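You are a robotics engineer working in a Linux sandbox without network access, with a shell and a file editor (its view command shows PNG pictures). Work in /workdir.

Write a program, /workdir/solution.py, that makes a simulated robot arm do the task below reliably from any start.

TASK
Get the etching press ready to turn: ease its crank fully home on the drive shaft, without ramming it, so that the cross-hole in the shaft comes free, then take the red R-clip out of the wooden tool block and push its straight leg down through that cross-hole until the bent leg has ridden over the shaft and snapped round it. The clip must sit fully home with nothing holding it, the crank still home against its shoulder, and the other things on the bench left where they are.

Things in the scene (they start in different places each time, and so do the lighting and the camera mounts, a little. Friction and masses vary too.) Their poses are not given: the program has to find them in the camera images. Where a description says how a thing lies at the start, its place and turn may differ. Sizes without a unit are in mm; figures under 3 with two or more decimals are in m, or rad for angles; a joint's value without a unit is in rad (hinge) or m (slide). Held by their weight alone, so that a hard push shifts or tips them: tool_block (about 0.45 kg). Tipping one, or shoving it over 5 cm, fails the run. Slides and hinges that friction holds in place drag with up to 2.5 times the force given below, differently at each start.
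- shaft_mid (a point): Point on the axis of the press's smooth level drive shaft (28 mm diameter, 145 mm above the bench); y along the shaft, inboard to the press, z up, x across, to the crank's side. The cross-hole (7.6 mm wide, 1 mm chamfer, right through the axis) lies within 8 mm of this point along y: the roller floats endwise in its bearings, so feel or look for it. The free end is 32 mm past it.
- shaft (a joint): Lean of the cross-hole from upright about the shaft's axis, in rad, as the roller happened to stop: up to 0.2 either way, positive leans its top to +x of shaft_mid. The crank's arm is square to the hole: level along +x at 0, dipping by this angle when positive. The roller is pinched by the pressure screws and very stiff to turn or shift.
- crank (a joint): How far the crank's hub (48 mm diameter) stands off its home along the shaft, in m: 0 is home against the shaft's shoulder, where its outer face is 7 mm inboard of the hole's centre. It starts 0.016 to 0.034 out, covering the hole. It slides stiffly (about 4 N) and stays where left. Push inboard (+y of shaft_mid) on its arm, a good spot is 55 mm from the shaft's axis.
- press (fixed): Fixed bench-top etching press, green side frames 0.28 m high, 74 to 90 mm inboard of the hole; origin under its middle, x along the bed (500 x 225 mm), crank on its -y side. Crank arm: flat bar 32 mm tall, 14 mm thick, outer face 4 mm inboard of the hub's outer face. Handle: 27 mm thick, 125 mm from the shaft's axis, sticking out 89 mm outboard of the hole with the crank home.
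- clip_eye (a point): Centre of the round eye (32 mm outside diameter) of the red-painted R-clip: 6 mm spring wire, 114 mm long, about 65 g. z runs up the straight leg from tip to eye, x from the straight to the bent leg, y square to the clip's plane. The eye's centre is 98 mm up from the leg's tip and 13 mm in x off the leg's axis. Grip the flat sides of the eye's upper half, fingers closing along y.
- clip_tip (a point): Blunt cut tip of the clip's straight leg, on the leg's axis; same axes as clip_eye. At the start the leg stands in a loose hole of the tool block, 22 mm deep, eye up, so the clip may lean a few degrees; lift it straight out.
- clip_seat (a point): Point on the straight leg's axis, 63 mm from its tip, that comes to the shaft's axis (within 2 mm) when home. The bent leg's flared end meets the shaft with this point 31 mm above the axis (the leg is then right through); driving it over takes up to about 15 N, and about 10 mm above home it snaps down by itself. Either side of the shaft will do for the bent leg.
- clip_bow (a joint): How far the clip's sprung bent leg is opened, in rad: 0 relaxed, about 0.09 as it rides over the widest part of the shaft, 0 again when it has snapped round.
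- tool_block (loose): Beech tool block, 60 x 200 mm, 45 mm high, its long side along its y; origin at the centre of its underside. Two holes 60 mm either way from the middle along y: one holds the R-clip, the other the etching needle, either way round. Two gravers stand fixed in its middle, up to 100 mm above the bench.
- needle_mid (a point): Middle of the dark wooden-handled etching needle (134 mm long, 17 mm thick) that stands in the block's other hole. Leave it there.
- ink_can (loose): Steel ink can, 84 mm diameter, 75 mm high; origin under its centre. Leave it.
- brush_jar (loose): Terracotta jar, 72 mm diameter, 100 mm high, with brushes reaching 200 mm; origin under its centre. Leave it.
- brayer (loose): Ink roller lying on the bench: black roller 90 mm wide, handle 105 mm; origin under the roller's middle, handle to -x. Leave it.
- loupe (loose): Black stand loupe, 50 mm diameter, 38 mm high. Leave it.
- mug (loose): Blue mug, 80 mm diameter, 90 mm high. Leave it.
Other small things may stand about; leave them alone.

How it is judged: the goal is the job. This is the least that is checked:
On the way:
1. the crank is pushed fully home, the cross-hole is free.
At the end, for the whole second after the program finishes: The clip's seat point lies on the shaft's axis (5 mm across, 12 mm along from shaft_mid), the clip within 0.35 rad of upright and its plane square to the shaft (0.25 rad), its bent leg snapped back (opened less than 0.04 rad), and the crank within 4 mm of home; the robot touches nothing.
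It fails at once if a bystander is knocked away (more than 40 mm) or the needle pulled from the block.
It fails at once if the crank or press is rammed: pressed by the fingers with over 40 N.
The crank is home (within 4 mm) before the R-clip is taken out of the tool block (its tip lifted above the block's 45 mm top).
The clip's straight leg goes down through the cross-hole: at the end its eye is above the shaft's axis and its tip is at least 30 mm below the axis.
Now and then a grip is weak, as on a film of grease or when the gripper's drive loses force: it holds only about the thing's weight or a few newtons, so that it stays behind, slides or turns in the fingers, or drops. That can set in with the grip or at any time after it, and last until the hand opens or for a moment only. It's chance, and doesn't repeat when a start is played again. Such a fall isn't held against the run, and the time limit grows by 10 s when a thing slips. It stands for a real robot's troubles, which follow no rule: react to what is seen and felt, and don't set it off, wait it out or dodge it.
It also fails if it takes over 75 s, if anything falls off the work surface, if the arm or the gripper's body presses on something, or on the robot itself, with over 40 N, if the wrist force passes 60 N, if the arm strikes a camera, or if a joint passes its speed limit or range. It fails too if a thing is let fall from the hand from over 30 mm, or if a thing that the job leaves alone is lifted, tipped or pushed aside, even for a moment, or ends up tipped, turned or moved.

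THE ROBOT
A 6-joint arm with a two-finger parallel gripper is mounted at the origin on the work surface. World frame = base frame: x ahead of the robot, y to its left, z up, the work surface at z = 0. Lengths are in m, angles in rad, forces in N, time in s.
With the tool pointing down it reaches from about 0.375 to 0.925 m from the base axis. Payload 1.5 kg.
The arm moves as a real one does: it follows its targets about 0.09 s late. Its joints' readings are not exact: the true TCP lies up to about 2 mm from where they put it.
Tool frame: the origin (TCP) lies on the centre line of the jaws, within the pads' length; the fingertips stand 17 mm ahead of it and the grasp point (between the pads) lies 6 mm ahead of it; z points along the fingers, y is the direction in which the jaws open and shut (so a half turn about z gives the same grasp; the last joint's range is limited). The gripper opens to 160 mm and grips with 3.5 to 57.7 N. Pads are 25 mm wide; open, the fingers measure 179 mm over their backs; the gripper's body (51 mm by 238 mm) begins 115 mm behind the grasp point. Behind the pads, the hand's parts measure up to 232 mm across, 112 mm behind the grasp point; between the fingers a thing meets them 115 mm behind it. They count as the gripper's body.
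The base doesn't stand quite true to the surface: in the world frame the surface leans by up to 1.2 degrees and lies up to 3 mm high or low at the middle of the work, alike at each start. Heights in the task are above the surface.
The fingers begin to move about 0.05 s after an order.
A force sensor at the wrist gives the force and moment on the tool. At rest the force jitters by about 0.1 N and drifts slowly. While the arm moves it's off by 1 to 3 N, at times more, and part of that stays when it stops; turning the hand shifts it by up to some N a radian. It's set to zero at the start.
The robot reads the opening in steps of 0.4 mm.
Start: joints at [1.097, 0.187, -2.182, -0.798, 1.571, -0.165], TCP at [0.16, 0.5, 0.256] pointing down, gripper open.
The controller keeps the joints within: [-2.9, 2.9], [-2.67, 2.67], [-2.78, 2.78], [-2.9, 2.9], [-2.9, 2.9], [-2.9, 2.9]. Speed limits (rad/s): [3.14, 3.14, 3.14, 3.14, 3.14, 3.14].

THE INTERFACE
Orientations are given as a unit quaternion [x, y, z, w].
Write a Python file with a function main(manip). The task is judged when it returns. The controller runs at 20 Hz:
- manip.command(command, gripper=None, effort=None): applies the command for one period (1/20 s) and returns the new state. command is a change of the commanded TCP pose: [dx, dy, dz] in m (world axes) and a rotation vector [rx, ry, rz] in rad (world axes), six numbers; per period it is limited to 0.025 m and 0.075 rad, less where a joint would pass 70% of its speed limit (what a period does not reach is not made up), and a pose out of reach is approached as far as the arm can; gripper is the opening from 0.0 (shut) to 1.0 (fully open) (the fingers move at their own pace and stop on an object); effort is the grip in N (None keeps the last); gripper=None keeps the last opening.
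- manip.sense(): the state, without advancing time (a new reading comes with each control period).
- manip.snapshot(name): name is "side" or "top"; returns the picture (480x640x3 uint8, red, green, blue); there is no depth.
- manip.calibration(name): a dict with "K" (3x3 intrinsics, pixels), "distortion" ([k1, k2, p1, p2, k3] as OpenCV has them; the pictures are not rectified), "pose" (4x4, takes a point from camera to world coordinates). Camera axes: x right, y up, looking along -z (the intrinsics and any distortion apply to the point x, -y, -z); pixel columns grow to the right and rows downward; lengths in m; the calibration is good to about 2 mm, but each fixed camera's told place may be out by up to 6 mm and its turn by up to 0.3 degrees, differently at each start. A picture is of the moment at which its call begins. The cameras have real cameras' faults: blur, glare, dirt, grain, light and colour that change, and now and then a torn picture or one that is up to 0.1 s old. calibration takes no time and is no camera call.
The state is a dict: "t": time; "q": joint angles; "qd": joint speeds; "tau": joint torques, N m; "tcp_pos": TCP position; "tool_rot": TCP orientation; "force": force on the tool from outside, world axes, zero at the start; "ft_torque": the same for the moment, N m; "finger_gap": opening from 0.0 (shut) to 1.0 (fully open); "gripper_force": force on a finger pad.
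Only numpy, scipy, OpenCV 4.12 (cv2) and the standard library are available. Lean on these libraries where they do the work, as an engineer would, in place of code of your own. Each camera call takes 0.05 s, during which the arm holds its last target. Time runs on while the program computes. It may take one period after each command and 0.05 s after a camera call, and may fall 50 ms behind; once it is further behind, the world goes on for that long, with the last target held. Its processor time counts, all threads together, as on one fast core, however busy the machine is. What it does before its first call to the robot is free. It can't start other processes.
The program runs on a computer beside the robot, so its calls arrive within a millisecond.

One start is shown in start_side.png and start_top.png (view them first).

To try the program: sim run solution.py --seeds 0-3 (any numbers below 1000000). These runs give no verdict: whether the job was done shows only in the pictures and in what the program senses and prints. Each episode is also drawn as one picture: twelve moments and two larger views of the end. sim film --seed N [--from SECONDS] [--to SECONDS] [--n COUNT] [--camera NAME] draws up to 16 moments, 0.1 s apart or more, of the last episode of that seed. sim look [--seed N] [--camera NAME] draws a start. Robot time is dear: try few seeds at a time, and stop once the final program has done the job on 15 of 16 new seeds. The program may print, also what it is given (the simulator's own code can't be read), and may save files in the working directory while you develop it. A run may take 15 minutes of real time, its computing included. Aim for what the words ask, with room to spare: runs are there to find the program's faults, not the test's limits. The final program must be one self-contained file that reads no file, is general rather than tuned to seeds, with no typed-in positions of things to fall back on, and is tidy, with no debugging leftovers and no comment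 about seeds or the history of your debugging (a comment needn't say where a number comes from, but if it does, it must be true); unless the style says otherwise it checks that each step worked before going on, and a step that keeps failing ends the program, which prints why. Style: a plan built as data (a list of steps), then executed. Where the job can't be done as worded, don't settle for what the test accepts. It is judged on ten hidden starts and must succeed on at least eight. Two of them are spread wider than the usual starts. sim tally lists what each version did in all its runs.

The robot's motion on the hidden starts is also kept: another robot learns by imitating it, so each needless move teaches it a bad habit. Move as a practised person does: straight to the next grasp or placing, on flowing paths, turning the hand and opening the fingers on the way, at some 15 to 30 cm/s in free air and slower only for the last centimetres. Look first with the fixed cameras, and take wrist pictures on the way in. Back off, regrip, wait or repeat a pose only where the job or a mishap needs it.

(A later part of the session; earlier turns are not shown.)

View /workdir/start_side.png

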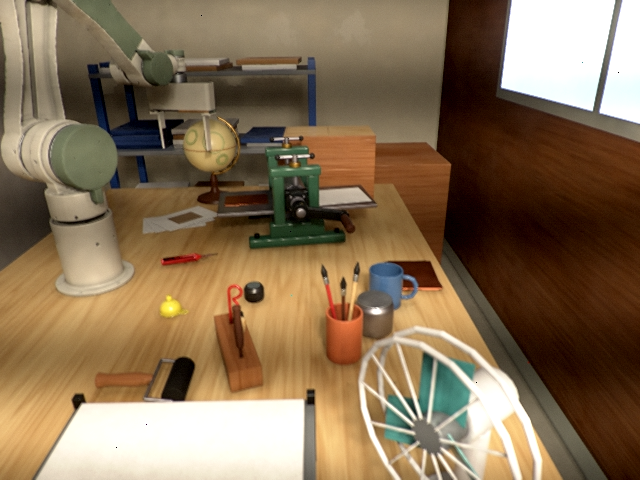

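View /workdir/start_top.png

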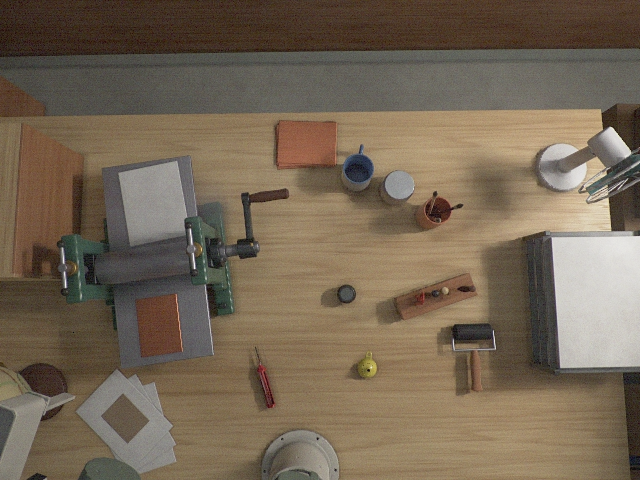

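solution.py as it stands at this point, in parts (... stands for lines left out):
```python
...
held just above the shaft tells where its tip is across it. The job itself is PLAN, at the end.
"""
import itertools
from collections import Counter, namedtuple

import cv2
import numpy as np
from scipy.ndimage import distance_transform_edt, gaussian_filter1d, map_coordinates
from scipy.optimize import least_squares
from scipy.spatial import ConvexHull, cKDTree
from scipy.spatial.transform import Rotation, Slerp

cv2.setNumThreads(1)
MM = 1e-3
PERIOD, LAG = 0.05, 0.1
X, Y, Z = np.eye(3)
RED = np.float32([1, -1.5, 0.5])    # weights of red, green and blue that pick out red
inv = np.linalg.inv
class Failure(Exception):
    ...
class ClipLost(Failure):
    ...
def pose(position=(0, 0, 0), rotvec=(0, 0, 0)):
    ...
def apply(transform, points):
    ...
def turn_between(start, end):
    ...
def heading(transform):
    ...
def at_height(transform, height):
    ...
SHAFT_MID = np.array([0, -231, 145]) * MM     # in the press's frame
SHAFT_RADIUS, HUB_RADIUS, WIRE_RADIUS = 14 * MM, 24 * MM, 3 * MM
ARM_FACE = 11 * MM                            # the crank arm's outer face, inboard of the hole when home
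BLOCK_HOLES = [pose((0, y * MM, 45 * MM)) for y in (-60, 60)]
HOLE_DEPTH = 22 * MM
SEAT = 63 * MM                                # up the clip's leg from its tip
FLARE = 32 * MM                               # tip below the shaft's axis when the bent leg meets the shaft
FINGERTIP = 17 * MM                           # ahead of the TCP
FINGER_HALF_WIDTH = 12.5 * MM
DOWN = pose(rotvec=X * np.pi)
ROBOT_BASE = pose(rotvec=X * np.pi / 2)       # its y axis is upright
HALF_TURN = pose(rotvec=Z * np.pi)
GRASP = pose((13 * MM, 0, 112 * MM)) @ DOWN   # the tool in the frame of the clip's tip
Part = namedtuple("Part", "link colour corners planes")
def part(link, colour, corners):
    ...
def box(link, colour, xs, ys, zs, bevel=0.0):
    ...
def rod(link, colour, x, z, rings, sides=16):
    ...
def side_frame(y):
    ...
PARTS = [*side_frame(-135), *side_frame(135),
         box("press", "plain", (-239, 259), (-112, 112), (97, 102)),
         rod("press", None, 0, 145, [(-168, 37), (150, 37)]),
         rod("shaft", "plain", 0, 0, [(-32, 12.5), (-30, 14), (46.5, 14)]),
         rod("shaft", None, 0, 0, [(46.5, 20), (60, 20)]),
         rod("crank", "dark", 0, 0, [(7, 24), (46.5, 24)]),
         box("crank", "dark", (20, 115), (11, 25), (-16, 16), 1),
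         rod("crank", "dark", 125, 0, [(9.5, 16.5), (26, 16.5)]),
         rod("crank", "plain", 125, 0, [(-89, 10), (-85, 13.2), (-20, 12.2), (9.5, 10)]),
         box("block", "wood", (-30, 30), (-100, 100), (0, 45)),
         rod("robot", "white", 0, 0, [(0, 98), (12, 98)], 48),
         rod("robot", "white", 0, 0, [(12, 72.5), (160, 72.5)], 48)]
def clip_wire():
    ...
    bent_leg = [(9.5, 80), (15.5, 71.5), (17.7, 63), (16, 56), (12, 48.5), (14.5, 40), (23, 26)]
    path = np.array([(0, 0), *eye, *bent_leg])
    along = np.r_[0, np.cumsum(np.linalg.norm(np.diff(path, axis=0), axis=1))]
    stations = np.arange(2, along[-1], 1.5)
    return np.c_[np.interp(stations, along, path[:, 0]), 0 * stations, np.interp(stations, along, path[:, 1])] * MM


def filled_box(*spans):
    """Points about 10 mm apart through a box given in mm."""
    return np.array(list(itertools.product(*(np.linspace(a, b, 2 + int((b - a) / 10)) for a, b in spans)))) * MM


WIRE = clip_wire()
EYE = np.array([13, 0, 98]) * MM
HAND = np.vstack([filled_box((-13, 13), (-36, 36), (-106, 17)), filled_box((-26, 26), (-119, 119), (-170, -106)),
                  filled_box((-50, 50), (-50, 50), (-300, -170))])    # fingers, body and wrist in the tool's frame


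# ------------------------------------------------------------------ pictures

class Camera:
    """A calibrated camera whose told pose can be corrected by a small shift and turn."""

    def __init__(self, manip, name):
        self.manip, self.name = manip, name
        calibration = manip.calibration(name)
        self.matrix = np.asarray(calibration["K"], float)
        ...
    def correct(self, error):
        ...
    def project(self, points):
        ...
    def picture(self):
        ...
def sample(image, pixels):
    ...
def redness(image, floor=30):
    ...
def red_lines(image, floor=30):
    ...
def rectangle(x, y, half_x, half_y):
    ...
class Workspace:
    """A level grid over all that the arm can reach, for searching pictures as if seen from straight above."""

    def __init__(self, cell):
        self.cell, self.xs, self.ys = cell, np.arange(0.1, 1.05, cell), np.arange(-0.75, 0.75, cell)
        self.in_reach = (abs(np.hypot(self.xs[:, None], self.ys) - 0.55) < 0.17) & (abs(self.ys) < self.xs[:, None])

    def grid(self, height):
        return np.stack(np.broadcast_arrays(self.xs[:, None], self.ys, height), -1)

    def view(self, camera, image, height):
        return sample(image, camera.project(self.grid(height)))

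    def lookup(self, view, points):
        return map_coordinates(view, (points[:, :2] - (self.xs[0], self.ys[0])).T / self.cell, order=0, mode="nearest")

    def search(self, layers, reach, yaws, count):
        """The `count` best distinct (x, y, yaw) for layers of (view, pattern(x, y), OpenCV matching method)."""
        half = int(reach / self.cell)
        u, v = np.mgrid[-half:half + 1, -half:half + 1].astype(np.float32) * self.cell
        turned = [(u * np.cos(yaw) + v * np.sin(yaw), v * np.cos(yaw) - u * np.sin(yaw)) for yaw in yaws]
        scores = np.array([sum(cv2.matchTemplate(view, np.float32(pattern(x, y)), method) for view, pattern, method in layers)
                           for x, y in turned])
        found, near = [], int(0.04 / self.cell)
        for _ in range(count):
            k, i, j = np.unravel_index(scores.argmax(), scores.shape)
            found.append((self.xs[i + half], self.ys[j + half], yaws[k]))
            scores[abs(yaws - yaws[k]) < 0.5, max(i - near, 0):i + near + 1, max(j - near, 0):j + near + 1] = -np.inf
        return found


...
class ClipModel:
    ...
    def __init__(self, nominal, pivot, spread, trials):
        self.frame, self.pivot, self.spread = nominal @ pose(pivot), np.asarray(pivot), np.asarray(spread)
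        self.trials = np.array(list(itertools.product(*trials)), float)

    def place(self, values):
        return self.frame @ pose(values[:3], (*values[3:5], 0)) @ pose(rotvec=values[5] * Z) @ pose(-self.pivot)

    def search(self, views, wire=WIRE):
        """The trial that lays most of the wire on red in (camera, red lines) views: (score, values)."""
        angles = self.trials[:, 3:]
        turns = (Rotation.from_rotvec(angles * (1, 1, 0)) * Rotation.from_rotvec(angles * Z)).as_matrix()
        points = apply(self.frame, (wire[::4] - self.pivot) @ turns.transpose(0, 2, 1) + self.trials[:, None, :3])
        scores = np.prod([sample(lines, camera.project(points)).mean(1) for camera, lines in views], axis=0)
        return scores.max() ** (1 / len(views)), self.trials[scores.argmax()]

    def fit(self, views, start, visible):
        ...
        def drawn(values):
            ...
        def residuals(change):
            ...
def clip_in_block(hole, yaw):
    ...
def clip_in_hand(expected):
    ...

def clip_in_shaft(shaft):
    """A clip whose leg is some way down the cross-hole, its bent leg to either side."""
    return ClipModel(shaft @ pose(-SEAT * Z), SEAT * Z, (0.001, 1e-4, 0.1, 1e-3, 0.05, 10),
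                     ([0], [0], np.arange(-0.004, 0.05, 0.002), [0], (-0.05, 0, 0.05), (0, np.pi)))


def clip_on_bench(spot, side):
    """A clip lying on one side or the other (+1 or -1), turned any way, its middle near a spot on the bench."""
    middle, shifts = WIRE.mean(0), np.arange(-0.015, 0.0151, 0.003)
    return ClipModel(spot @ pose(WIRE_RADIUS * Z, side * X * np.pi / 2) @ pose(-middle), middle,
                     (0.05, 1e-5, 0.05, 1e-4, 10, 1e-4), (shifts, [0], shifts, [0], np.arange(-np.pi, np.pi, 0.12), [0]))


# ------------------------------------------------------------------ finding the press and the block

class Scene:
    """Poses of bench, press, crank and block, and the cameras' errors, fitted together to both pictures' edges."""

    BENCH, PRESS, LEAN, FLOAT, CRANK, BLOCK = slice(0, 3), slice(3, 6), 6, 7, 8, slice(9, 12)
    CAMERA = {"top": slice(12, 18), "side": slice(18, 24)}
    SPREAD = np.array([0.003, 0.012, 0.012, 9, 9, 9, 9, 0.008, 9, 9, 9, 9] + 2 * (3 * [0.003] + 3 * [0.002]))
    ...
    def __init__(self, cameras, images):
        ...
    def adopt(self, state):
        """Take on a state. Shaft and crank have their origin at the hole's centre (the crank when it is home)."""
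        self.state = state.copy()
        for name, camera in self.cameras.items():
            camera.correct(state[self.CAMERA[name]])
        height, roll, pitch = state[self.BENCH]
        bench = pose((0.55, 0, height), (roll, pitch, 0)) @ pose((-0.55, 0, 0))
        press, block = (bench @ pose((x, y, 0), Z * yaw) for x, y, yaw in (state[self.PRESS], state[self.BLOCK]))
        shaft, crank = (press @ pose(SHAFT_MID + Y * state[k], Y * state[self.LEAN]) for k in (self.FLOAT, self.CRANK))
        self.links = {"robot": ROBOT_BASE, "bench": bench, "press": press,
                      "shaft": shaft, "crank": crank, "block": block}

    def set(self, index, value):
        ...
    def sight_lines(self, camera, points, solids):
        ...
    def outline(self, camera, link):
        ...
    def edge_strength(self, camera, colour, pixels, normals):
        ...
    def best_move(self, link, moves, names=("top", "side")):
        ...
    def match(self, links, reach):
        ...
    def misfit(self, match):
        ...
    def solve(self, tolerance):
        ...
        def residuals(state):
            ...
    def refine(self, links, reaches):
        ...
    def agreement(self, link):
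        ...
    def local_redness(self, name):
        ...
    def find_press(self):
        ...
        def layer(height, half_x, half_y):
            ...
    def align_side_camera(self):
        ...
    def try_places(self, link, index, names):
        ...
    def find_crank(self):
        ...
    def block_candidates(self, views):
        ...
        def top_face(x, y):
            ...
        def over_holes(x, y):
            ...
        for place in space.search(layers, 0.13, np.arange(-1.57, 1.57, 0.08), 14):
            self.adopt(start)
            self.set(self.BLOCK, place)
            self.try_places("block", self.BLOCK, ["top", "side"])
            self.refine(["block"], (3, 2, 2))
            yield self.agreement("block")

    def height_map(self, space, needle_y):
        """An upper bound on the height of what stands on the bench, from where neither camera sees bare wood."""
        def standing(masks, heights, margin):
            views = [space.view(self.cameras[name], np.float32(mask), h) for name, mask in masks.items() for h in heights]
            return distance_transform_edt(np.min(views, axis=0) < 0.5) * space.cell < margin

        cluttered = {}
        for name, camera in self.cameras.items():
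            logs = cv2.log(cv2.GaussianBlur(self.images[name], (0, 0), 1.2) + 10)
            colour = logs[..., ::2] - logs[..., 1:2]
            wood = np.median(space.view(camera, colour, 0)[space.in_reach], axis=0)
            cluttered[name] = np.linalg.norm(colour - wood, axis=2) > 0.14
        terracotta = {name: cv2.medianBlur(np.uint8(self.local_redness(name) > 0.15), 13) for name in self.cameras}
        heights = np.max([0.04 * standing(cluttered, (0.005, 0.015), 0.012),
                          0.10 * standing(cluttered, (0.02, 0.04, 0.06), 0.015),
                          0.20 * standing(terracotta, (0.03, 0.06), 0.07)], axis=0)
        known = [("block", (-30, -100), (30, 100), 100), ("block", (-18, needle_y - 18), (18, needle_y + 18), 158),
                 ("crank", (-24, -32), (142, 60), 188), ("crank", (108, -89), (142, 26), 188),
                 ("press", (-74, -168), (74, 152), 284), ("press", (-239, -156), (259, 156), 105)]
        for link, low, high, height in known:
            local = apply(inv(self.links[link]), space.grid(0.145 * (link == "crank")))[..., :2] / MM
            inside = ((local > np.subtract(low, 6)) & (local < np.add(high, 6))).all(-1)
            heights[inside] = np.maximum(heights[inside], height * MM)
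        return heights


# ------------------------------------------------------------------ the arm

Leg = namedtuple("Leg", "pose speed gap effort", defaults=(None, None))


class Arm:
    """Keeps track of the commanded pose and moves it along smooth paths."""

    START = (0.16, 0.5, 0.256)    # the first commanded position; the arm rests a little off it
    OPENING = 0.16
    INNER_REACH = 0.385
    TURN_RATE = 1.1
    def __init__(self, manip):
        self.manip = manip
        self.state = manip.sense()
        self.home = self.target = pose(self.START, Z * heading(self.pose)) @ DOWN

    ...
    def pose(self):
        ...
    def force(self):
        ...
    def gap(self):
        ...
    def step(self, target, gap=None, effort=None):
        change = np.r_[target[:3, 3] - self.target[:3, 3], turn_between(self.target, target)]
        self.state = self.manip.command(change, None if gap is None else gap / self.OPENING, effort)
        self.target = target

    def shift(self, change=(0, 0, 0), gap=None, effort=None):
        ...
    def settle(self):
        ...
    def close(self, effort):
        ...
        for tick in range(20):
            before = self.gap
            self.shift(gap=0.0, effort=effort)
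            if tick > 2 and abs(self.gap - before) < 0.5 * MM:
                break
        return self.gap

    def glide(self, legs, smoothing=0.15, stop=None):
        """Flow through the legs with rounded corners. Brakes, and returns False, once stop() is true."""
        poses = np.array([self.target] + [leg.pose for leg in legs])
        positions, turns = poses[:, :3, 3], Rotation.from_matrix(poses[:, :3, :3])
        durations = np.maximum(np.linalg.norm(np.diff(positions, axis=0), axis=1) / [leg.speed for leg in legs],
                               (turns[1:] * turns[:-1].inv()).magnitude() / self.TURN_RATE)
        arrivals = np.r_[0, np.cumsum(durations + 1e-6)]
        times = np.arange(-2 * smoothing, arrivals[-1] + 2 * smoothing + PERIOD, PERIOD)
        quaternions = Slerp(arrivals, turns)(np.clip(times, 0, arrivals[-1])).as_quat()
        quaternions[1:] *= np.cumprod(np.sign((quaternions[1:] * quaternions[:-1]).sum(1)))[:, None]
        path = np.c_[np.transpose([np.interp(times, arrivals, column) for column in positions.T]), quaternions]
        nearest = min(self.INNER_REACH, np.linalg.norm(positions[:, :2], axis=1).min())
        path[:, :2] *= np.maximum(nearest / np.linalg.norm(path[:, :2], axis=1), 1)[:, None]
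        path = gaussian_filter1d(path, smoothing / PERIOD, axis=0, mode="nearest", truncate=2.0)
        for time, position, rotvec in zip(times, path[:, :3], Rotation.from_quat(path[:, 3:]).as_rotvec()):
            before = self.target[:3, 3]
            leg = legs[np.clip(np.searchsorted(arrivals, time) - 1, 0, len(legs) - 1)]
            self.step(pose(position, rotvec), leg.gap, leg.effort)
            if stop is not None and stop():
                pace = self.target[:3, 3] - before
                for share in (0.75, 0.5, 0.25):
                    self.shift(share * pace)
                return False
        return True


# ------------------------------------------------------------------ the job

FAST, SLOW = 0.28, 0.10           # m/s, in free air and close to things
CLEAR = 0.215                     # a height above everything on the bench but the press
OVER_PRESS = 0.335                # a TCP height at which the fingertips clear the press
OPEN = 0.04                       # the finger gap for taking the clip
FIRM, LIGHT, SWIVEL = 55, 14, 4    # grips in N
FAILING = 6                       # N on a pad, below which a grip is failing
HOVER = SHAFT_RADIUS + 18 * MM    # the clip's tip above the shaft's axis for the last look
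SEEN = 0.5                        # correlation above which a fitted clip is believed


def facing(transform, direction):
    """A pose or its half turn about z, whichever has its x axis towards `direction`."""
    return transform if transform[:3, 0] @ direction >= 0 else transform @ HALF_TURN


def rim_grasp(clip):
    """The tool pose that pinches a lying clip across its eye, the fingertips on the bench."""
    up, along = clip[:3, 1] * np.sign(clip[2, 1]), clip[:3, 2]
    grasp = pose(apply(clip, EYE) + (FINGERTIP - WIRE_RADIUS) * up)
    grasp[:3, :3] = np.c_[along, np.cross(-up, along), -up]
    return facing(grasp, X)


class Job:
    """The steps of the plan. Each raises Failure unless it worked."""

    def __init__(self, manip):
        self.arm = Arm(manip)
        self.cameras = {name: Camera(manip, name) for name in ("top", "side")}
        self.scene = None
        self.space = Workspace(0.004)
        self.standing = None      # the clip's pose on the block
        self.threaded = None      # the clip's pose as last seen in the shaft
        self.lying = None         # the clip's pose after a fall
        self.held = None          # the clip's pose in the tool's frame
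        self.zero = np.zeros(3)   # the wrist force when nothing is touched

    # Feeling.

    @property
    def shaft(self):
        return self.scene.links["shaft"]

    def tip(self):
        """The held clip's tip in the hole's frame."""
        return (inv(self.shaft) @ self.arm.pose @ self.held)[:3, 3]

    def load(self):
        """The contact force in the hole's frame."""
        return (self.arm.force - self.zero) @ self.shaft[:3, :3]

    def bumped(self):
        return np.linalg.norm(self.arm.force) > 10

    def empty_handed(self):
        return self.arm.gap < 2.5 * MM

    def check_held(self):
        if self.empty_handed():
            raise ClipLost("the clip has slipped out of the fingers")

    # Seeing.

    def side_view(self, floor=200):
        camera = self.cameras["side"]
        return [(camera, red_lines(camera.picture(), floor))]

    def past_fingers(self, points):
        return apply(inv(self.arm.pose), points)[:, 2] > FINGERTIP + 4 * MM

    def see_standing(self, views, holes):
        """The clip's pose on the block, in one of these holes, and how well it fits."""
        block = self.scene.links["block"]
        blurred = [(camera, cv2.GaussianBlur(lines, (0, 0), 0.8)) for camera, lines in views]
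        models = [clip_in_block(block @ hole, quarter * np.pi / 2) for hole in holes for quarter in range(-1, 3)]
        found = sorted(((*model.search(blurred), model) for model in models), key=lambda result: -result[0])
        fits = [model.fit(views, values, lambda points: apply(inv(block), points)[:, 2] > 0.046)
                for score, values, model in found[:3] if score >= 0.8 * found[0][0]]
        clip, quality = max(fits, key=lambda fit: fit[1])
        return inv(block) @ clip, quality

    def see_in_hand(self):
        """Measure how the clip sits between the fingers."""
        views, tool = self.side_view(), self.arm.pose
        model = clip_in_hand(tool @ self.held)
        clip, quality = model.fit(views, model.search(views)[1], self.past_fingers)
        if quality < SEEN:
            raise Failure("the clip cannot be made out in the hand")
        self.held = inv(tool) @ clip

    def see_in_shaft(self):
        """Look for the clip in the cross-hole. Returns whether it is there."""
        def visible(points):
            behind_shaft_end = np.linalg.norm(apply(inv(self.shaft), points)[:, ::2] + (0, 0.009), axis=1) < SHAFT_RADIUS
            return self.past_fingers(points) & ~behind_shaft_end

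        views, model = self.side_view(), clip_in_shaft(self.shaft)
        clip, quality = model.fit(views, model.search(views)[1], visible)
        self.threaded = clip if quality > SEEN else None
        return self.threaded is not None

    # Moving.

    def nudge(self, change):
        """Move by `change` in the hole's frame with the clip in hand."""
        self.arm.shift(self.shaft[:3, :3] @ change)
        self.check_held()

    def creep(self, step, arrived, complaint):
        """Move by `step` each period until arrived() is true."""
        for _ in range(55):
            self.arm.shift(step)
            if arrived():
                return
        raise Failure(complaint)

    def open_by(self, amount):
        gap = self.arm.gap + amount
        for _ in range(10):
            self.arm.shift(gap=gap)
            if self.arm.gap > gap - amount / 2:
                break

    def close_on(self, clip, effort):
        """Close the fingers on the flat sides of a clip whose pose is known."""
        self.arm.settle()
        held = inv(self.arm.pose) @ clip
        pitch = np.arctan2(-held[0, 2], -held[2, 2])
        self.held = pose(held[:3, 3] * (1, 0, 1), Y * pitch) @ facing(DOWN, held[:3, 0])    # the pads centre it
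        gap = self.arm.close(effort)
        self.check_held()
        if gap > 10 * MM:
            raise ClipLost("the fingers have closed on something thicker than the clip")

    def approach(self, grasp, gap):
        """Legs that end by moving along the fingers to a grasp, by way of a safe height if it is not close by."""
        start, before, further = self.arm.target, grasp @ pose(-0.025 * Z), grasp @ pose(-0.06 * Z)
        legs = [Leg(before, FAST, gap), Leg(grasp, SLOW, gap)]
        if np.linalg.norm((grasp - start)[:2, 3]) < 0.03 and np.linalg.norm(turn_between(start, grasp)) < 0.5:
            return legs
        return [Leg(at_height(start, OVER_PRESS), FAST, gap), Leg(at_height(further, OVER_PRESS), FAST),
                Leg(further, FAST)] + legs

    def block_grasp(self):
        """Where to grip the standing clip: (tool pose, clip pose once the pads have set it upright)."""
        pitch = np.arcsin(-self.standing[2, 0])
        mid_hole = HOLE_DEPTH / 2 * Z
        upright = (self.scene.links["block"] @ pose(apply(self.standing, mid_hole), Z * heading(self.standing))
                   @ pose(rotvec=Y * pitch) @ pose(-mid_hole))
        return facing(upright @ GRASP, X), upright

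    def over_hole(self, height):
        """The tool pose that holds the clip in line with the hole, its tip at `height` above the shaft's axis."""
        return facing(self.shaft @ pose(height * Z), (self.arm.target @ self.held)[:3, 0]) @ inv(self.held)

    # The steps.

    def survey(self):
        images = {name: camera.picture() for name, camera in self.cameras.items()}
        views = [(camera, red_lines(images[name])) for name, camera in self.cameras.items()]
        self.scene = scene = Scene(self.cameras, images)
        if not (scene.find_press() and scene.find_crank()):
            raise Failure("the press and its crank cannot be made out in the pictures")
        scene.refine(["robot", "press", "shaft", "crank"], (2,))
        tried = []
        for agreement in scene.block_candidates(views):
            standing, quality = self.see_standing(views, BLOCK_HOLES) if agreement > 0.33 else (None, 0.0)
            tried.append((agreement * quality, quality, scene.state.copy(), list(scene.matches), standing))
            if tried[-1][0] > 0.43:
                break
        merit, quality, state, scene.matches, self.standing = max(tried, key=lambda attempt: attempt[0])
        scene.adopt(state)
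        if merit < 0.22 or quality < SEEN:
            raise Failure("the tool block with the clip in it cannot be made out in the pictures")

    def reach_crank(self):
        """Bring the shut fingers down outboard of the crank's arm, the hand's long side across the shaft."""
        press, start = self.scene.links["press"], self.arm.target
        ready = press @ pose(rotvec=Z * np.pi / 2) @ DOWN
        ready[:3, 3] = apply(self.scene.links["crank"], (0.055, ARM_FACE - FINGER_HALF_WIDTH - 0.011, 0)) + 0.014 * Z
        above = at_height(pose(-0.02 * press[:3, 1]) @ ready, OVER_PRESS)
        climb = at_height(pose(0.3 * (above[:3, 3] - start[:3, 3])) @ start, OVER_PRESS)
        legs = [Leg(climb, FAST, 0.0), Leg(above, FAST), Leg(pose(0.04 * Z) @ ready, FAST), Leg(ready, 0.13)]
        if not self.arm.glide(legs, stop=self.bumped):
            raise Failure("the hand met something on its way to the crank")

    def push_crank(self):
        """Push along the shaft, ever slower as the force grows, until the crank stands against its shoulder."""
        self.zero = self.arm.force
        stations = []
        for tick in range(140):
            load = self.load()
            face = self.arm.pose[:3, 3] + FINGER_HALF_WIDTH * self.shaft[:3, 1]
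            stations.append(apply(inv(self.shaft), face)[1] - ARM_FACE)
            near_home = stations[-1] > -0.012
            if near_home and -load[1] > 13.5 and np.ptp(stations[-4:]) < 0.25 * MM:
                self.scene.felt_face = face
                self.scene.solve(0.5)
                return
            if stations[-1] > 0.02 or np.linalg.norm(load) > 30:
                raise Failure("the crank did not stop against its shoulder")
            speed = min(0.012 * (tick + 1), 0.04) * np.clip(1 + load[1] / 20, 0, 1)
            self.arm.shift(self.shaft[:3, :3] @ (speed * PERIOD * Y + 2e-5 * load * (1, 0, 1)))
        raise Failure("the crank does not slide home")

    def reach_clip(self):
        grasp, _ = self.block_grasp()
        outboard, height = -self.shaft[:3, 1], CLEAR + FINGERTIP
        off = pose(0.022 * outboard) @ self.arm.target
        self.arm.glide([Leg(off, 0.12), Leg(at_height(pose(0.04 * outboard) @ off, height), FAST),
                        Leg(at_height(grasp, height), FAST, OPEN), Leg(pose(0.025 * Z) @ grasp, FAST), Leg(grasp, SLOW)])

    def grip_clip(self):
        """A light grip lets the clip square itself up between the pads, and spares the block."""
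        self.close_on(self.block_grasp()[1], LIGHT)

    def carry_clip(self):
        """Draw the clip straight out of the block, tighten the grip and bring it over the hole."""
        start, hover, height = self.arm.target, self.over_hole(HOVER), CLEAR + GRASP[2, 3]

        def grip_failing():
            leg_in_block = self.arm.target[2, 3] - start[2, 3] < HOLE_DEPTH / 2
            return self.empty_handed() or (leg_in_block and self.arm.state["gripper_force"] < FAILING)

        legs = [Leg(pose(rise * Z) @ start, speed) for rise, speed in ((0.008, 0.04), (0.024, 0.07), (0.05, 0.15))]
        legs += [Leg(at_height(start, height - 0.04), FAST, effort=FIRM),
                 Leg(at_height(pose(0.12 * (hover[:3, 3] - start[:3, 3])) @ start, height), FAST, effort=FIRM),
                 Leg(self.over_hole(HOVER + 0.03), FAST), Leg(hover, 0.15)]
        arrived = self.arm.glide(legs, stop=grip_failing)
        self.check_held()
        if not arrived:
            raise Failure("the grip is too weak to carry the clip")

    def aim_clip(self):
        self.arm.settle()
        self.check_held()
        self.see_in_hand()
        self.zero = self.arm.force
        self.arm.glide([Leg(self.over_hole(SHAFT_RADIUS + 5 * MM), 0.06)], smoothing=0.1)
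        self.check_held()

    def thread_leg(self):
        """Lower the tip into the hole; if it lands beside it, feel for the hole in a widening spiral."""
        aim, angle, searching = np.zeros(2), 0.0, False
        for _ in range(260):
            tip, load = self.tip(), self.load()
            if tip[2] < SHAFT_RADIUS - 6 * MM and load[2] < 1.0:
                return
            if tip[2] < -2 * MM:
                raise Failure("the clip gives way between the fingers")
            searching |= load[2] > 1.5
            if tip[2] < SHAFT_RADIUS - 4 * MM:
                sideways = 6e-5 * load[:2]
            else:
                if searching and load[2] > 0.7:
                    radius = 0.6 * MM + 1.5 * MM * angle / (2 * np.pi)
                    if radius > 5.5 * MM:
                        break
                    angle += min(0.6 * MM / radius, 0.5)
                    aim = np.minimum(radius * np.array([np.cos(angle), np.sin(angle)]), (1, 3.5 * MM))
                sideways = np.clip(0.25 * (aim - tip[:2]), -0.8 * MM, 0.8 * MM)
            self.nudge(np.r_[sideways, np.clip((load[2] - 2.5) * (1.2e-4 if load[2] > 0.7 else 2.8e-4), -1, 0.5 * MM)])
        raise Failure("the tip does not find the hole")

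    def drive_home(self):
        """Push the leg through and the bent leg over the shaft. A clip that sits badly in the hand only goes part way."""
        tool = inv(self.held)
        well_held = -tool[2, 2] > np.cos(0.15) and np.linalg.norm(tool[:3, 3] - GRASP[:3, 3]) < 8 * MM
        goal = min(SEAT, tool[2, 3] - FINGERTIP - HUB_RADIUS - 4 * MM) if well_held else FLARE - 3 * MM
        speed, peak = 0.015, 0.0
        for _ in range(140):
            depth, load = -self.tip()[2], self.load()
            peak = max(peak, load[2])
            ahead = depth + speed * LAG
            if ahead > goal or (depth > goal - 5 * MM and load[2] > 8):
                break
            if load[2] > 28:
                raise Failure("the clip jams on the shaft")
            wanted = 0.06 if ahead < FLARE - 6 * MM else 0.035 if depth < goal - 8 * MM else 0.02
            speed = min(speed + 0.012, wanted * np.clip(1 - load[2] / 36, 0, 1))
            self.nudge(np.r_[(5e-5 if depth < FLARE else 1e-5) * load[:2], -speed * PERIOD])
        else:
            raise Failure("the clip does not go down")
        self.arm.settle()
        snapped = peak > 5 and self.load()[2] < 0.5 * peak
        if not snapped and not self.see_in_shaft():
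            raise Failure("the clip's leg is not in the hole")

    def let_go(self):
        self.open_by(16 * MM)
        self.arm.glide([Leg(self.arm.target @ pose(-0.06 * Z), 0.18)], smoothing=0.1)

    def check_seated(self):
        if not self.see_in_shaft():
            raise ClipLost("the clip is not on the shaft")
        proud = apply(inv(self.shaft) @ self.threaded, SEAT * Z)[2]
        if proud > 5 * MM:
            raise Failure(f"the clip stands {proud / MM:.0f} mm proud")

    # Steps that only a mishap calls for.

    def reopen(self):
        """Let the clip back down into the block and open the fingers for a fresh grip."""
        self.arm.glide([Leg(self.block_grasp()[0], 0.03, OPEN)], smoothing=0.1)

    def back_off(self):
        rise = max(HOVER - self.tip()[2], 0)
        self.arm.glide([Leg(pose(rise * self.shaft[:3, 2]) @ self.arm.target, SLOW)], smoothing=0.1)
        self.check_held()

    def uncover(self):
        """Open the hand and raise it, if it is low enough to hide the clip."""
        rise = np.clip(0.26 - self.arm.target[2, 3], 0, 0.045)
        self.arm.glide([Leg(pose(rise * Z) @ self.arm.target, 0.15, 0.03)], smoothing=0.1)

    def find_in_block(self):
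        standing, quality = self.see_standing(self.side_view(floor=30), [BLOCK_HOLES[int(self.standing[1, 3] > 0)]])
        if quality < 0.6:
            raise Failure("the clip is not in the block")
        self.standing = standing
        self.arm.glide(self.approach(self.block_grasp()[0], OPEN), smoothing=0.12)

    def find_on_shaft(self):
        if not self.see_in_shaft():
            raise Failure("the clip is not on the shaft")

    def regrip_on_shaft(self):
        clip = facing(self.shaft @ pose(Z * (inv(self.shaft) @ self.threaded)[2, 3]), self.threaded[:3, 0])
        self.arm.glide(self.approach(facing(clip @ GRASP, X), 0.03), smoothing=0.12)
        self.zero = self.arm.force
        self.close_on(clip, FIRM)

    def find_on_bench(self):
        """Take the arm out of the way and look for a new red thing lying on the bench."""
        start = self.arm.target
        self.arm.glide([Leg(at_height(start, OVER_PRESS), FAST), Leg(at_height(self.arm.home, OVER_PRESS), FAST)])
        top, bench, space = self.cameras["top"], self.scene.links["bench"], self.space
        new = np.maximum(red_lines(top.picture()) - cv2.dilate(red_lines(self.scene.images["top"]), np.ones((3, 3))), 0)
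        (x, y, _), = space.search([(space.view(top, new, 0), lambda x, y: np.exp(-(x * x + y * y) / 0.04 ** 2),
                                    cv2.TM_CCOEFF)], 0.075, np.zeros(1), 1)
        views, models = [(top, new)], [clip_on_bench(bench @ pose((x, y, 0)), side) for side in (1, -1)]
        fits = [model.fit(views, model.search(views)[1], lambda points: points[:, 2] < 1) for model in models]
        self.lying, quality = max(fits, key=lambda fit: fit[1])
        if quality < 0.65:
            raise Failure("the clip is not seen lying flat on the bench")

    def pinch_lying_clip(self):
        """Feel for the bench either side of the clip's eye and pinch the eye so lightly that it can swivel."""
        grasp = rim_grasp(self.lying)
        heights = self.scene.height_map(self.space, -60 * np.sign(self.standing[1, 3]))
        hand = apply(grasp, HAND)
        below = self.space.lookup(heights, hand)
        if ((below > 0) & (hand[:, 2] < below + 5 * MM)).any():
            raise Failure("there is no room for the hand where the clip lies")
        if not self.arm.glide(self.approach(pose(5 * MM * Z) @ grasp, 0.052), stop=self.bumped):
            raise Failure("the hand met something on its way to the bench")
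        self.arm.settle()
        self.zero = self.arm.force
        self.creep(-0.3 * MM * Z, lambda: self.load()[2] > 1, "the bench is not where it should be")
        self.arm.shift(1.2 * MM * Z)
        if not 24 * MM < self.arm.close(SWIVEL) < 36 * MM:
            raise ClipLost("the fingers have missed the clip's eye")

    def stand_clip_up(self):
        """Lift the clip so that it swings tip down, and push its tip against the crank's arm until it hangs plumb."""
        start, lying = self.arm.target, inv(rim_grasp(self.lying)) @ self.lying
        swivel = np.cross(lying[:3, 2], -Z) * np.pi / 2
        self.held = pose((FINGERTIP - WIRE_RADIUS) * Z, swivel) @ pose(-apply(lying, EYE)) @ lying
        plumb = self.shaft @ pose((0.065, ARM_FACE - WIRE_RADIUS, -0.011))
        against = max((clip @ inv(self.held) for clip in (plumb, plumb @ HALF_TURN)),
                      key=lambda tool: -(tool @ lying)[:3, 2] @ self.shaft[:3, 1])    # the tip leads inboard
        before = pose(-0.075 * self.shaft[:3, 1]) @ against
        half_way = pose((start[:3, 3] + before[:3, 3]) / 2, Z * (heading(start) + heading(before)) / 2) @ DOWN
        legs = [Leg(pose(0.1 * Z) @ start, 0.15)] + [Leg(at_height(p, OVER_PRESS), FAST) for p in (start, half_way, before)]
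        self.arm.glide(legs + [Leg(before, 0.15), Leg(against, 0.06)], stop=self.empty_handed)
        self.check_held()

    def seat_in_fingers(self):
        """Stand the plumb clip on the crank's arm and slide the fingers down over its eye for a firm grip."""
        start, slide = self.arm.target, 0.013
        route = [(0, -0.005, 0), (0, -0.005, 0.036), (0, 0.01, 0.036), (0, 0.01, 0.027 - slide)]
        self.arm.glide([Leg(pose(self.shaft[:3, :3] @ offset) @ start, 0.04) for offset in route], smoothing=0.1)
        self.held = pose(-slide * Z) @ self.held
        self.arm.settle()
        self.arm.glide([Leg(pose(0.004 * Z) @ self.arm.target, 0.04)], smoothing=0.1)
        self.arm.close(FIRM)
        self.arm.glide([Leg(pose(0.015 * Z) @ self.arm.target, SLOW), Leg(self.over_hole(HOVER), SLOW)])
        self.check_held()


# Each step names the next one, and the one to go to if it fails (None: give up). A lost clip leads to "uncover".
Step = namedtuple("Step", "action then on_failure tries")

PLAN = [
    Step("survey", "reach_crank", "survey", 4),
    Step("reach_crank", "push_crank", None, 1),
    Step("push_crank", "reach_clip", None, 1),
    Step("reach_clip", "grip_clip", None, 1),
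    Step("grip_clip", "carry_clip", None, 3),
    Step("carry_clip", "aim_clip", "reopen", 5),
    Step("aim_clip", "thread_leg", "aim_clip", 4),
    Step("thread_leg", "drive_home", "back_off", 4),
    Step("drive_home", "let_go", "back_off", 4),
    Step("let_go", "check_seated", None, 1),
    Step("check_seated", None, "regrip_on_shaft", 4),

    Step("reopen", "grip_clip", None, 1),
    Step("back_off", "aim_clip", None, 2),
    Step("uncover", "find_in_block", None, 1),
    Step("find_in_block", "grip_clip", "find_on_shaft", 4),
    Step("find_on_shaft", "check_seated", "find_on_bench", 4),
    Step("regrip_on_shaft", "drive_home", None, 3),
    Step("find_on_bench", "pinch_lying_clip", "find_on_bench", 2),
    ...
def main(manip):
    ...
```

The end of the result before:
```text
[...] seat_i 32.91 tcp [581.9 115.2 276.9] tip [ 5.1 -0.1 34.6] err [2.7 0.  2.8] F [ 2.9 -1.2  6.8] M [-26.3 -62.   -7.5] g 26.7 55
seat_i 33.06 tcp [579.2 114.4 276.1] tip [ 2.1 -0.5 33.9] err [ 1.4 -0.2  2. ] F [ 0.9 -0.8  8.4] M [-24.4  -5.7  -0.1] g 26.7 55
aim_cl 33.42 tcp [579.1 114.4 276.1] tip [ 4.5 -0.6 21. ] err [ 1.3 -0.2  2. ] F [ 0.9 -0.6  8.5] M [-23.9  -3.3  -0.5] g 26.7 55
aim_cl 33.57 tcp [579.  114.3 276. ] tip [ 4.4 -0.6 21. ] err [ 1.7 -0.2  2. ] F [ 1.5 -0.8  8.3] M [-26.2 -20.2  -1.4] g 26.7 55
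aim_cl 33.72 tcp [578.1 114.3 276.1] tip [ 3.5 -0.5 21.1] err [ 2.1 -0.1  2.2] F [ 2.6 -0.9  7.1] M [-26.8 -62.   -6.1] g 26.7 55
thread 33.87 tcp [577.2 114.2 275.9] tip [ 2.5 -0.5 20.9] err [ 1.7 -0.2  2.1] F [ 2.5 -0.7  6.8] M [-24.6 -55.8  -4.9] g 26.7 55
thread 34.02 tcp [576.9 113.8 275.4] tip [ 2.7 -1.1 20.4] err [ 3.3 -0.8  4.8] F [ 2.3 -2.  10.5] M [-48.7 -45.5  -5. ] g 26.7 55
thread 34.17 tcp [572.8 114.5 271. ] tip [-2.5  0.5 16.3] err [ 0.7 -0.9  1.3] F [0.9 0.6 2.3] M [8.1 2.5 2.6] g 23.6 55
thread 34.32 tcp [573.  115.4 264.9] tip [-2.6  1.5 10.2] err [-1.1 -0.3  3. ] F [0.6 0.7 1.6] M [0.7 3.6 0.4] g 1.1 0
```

```bash
cd /workdir && cp solution.py sol_swivel.py && python3 - <<'E'
s=open('solution.py').read()
def cut(a,b):
    global s
    i=s.index(a);j=s.index(b,i);s=s[:i]+s[j:]
def rep(a,b):
    global s
    assert a in s,a
    s=s.replace(a,b)
cut('def filled_box','WIRE = clip_wire()')
cut('EYE = np.array','\n\n# ------------------------------------------------------------------ pictures')
cut('def clip_on_bench','# ------------------------------------------------------------------ finding the press')
cut('\n    def height_map','\n\n# ------------------------------------------------------------------ the arm')
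cut('def rim_grasp','class Job:')
cut('\n    def find_on_bench','\n\n# Each step names')
cut('    def creep','    def open_by')
cut('    def lookup','    def search(self, layers')
cut('        self.in_reach','\n    def grid')
cut('    Step("find_on_bench"',']\n\n\ndef main')
rep('''    def grid(self, height):
        return np.stack(np.broadcast_arrays(self.xs[:, None], self.ys, height), -1)

    def view(self, camera, image, height):
        return sample(image, camera.project(self.grid(height)))
''','''    def view(self, camera, image, height):
        return sample(image, camera.project(np.stack(np.broadcast_arrays(self.xs[:, None], self.ys, height), -1)))
''')
rep('distance_transform_edt, gaussian_filter1d, map_coordinates','gaussian_filter1d')
rep('        self.space = Workspace(0.004)\n','')
rep("        self.lying = None         # the clip's pose after a fall\n",'')
rep('FIRM, LIGHT, SWIVEL = 55, 14, 4    # grips in N','FIRM, LIGHT = 55, 14              # grips in N')
rep('self.home = self.target =','self.target =')
rep('"check_seated", "find_on_bench", 4)','"check_seated", None, 1)')
rep('''    def find_on_shaft(self):
        if not self.see_in_shaft():
            raise Failure("the clip is not on the shaft")''','''    def find_on_shaft(self):
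        if not self.see_in_shaft():
            raise Failure("the clip is neither in the block nor on the shaft, and a fallen one cannot be taken up")''')
rep('''    def bumped(self):
        return np.linalg.norm(self.arm.force) > 10

''','')
rep("stop=self.bumped)","stop=lambda: np.linalg.norm(self.arm.force) > 10)")
rep('''    def search(self, views, wire=WIRE):''','''    def search(self, views):''');rep('(wire[::4] - self.pivot)','(WIRE[::4] - self.pivot)')
rep('''    def open_by(self, amount):
        gap = self.arm.gap + amount
        for _ in range(10):
            self.arm.shift(gap=gap)
            if self.arm.gap > gap - amount / 2:
                break

''','')
rep('''    def glide(self, legs''','''    def open_by(self, amount):
        gap = self.gap + amount
        for _ in range(10):
            self.shift(gap=gap)
            if self.gap > gap - amount / 2:
                break

    def glide(self, legs''')
rep('self.open_by(16','self.arm.open_by(16')
rep('"robot": ROBOT_BASE, "bench": bench, "press": press,\n                      "shaft"','"robot": ROBOT_BASE, "press": press, "shaft"')
open('solution.py','w').write(s)
E
python3 -m pyflakes solution.py; awk 'length>120{print FILENAME":"NR": "length}' solution.py; wc -l solution.py; sed -n '/^# -* the job/,$p' solution.py | tail -90; grep -n '"bench"' *.py | grep -v -e sol_ -e dev.py
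```

```text
solution.py:199: 126
solution.py:244: 122
solution.py:249: 123
solution.py:343: 122
solution.py:384: 125
solution.py:390: 122
solution.py:449: 124
solution.py:668: 121
solution.py:770: 121
solution.py:825: 122
933 solution.py
        snapped = peak > 5 and self.load()[2] < 0.5 * peak
        if not snapped and not self.see_in_shaft():
            raise Failure("the clip's leg is not in the hole")

    def let_go(self):
        self.arm.open_by(16 * MM)
        self.arm.glide([Leg(self.arm.target @ pose(-0.06 * Z), 0.18)], smoothing=0.1)

    def check_seated(self):
        if not self.see_in_shaft():
            raise ClipLost("the clip is not on the shaft")
        proud = apply(inv(self.shaft) @ self.threaded, SEAT * Z)[2]
        if proud > 5 * MM:
            raise Failure(f"the clip stands {proud / MM:.0f} mm proud")

    # Steps that only a mishap calls for.

    def reopen(self):
        """Let the clip back down into the block and open the fingers for a fresh grip."""
        self.arm.glide([Leg(self.block_grasp()[0], 0.03, OPEN)], smoothing=0.1)

    def back_off(self):
        rise = max(HOVER - self.tip()[2], 0)
        self.arm.glide([Leg(pose(rise * self.shaft[:3, 2]) @ self.arm.target, SLOW)], smoothing=0.1)
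        self.check_held()

    def uncover(self):
        """Open the hand and raise it, if it is low enough to hide the clip."""
        rise = np.clip(0.26 - self.arm.target[2, 3], 0, 0.045)
        self.arm.glide([Leg(pose(rise * Z) @ self.arm.target, 0.15, 0.03)], smoothing=0.1)

    def find_in_block(self):
        standing, quality = self.see_standing(self.side_view(floor=30), [BLOCK_HOLES[int(self.standing[1, 3] > 0)]])
        if quality < 0.6:
            raise Failure("the clip is not in the block")
        self.standing = standing
        self.arm.glide(self.approach(self.block_grasp()[0], OPEN), smoothing=0.12)

    def find_on_shaft(self):
        if not self.see_in_shaft():
            raise Failure("the clip is neither in the block nor on the shaft, and a fallen one cannot be taken up")

    def regrip_on_shaft(self):
        clip = facing(self.shaft @ pose(Z * (inv(self.shaft) @ self.threaded)[2, 3]), self.threaded[:3, 0])
        self.arm.glide(self.approach(facing(clip @ GRASP, X), 0.03), smoothing=0.12)
        self.zero = self.arm.force
        self.close_on(clip, FIRM)


# Each step names the next one, and the one to go to if it fails (None: give up). A lost clip leads to "uncover".
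Step = namedtuple("Step", "action then on_failure tries")

PLAN = [
    Step("survey", "reach_crank", "survey", 4),
    Step("reach_crank", "push_crank", None, 1),
    Step("push_crank", "reach_clip", None, 1),
    Step("reach_clip", "grip_clip", None, 1),
    Step("grip_clip", "carry_clip", None, 3),
    Step("carry_clip", "aim_clip", "reopen", 5),
    Step("aim_clip", "thread_leg", "aim_clip", 4),
    Step("thread_leg", "drive_home", "back_off", 4),
    Step("drive_home", "let_go", "back_off", 4),
    Step("let_go", "check_seated", None, 1),
    Step("check_seated", None, "regrip_on_shaft", 4),

    Step("reopen", "grip_clip", None, 1),
    Step("back_off", "aim_clip", None, 2),
    Step("uncover", "find_in_block", None, 1),
    Step("find_in_block", "grip_clip", "find_on_shaft", 4),
    Step("find_on_shaft", "check_seated", None, 1),
    Step("regrip_on_shaft", "drive_home", None, 3),
]


def main(manip):
    job, steps, failures = Job(manip), {step.action: step for step in PLAN}, Counter()
    step = PLAN[0]
    while step is not None:
        try:
            getattr(job, step.action)()
            step = steps.get(step.then)
        except Failure as failure:
            print(f"{step.action}: {failure}")
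            failures[step.action] += 1
            remedy = "uncover" if isinstance(failure, ClipLost) else step.on_failure
            if remedy is None or failures[step.action] >= step.tries:
                print(f"Giving up at step '{step.action}': {failure}.")
                return
            step = steps[remedy]
    print("Done: the crank is home and the clip is seated.")
exp1.py:177:        return {"bench": bench, "press": press, "shaft": shaft, "crank": crank, "block": block}
vis.py:177:        return {"bench": bench, "press": press, "shaft": shaft, "crank": crank, "block": block}
```

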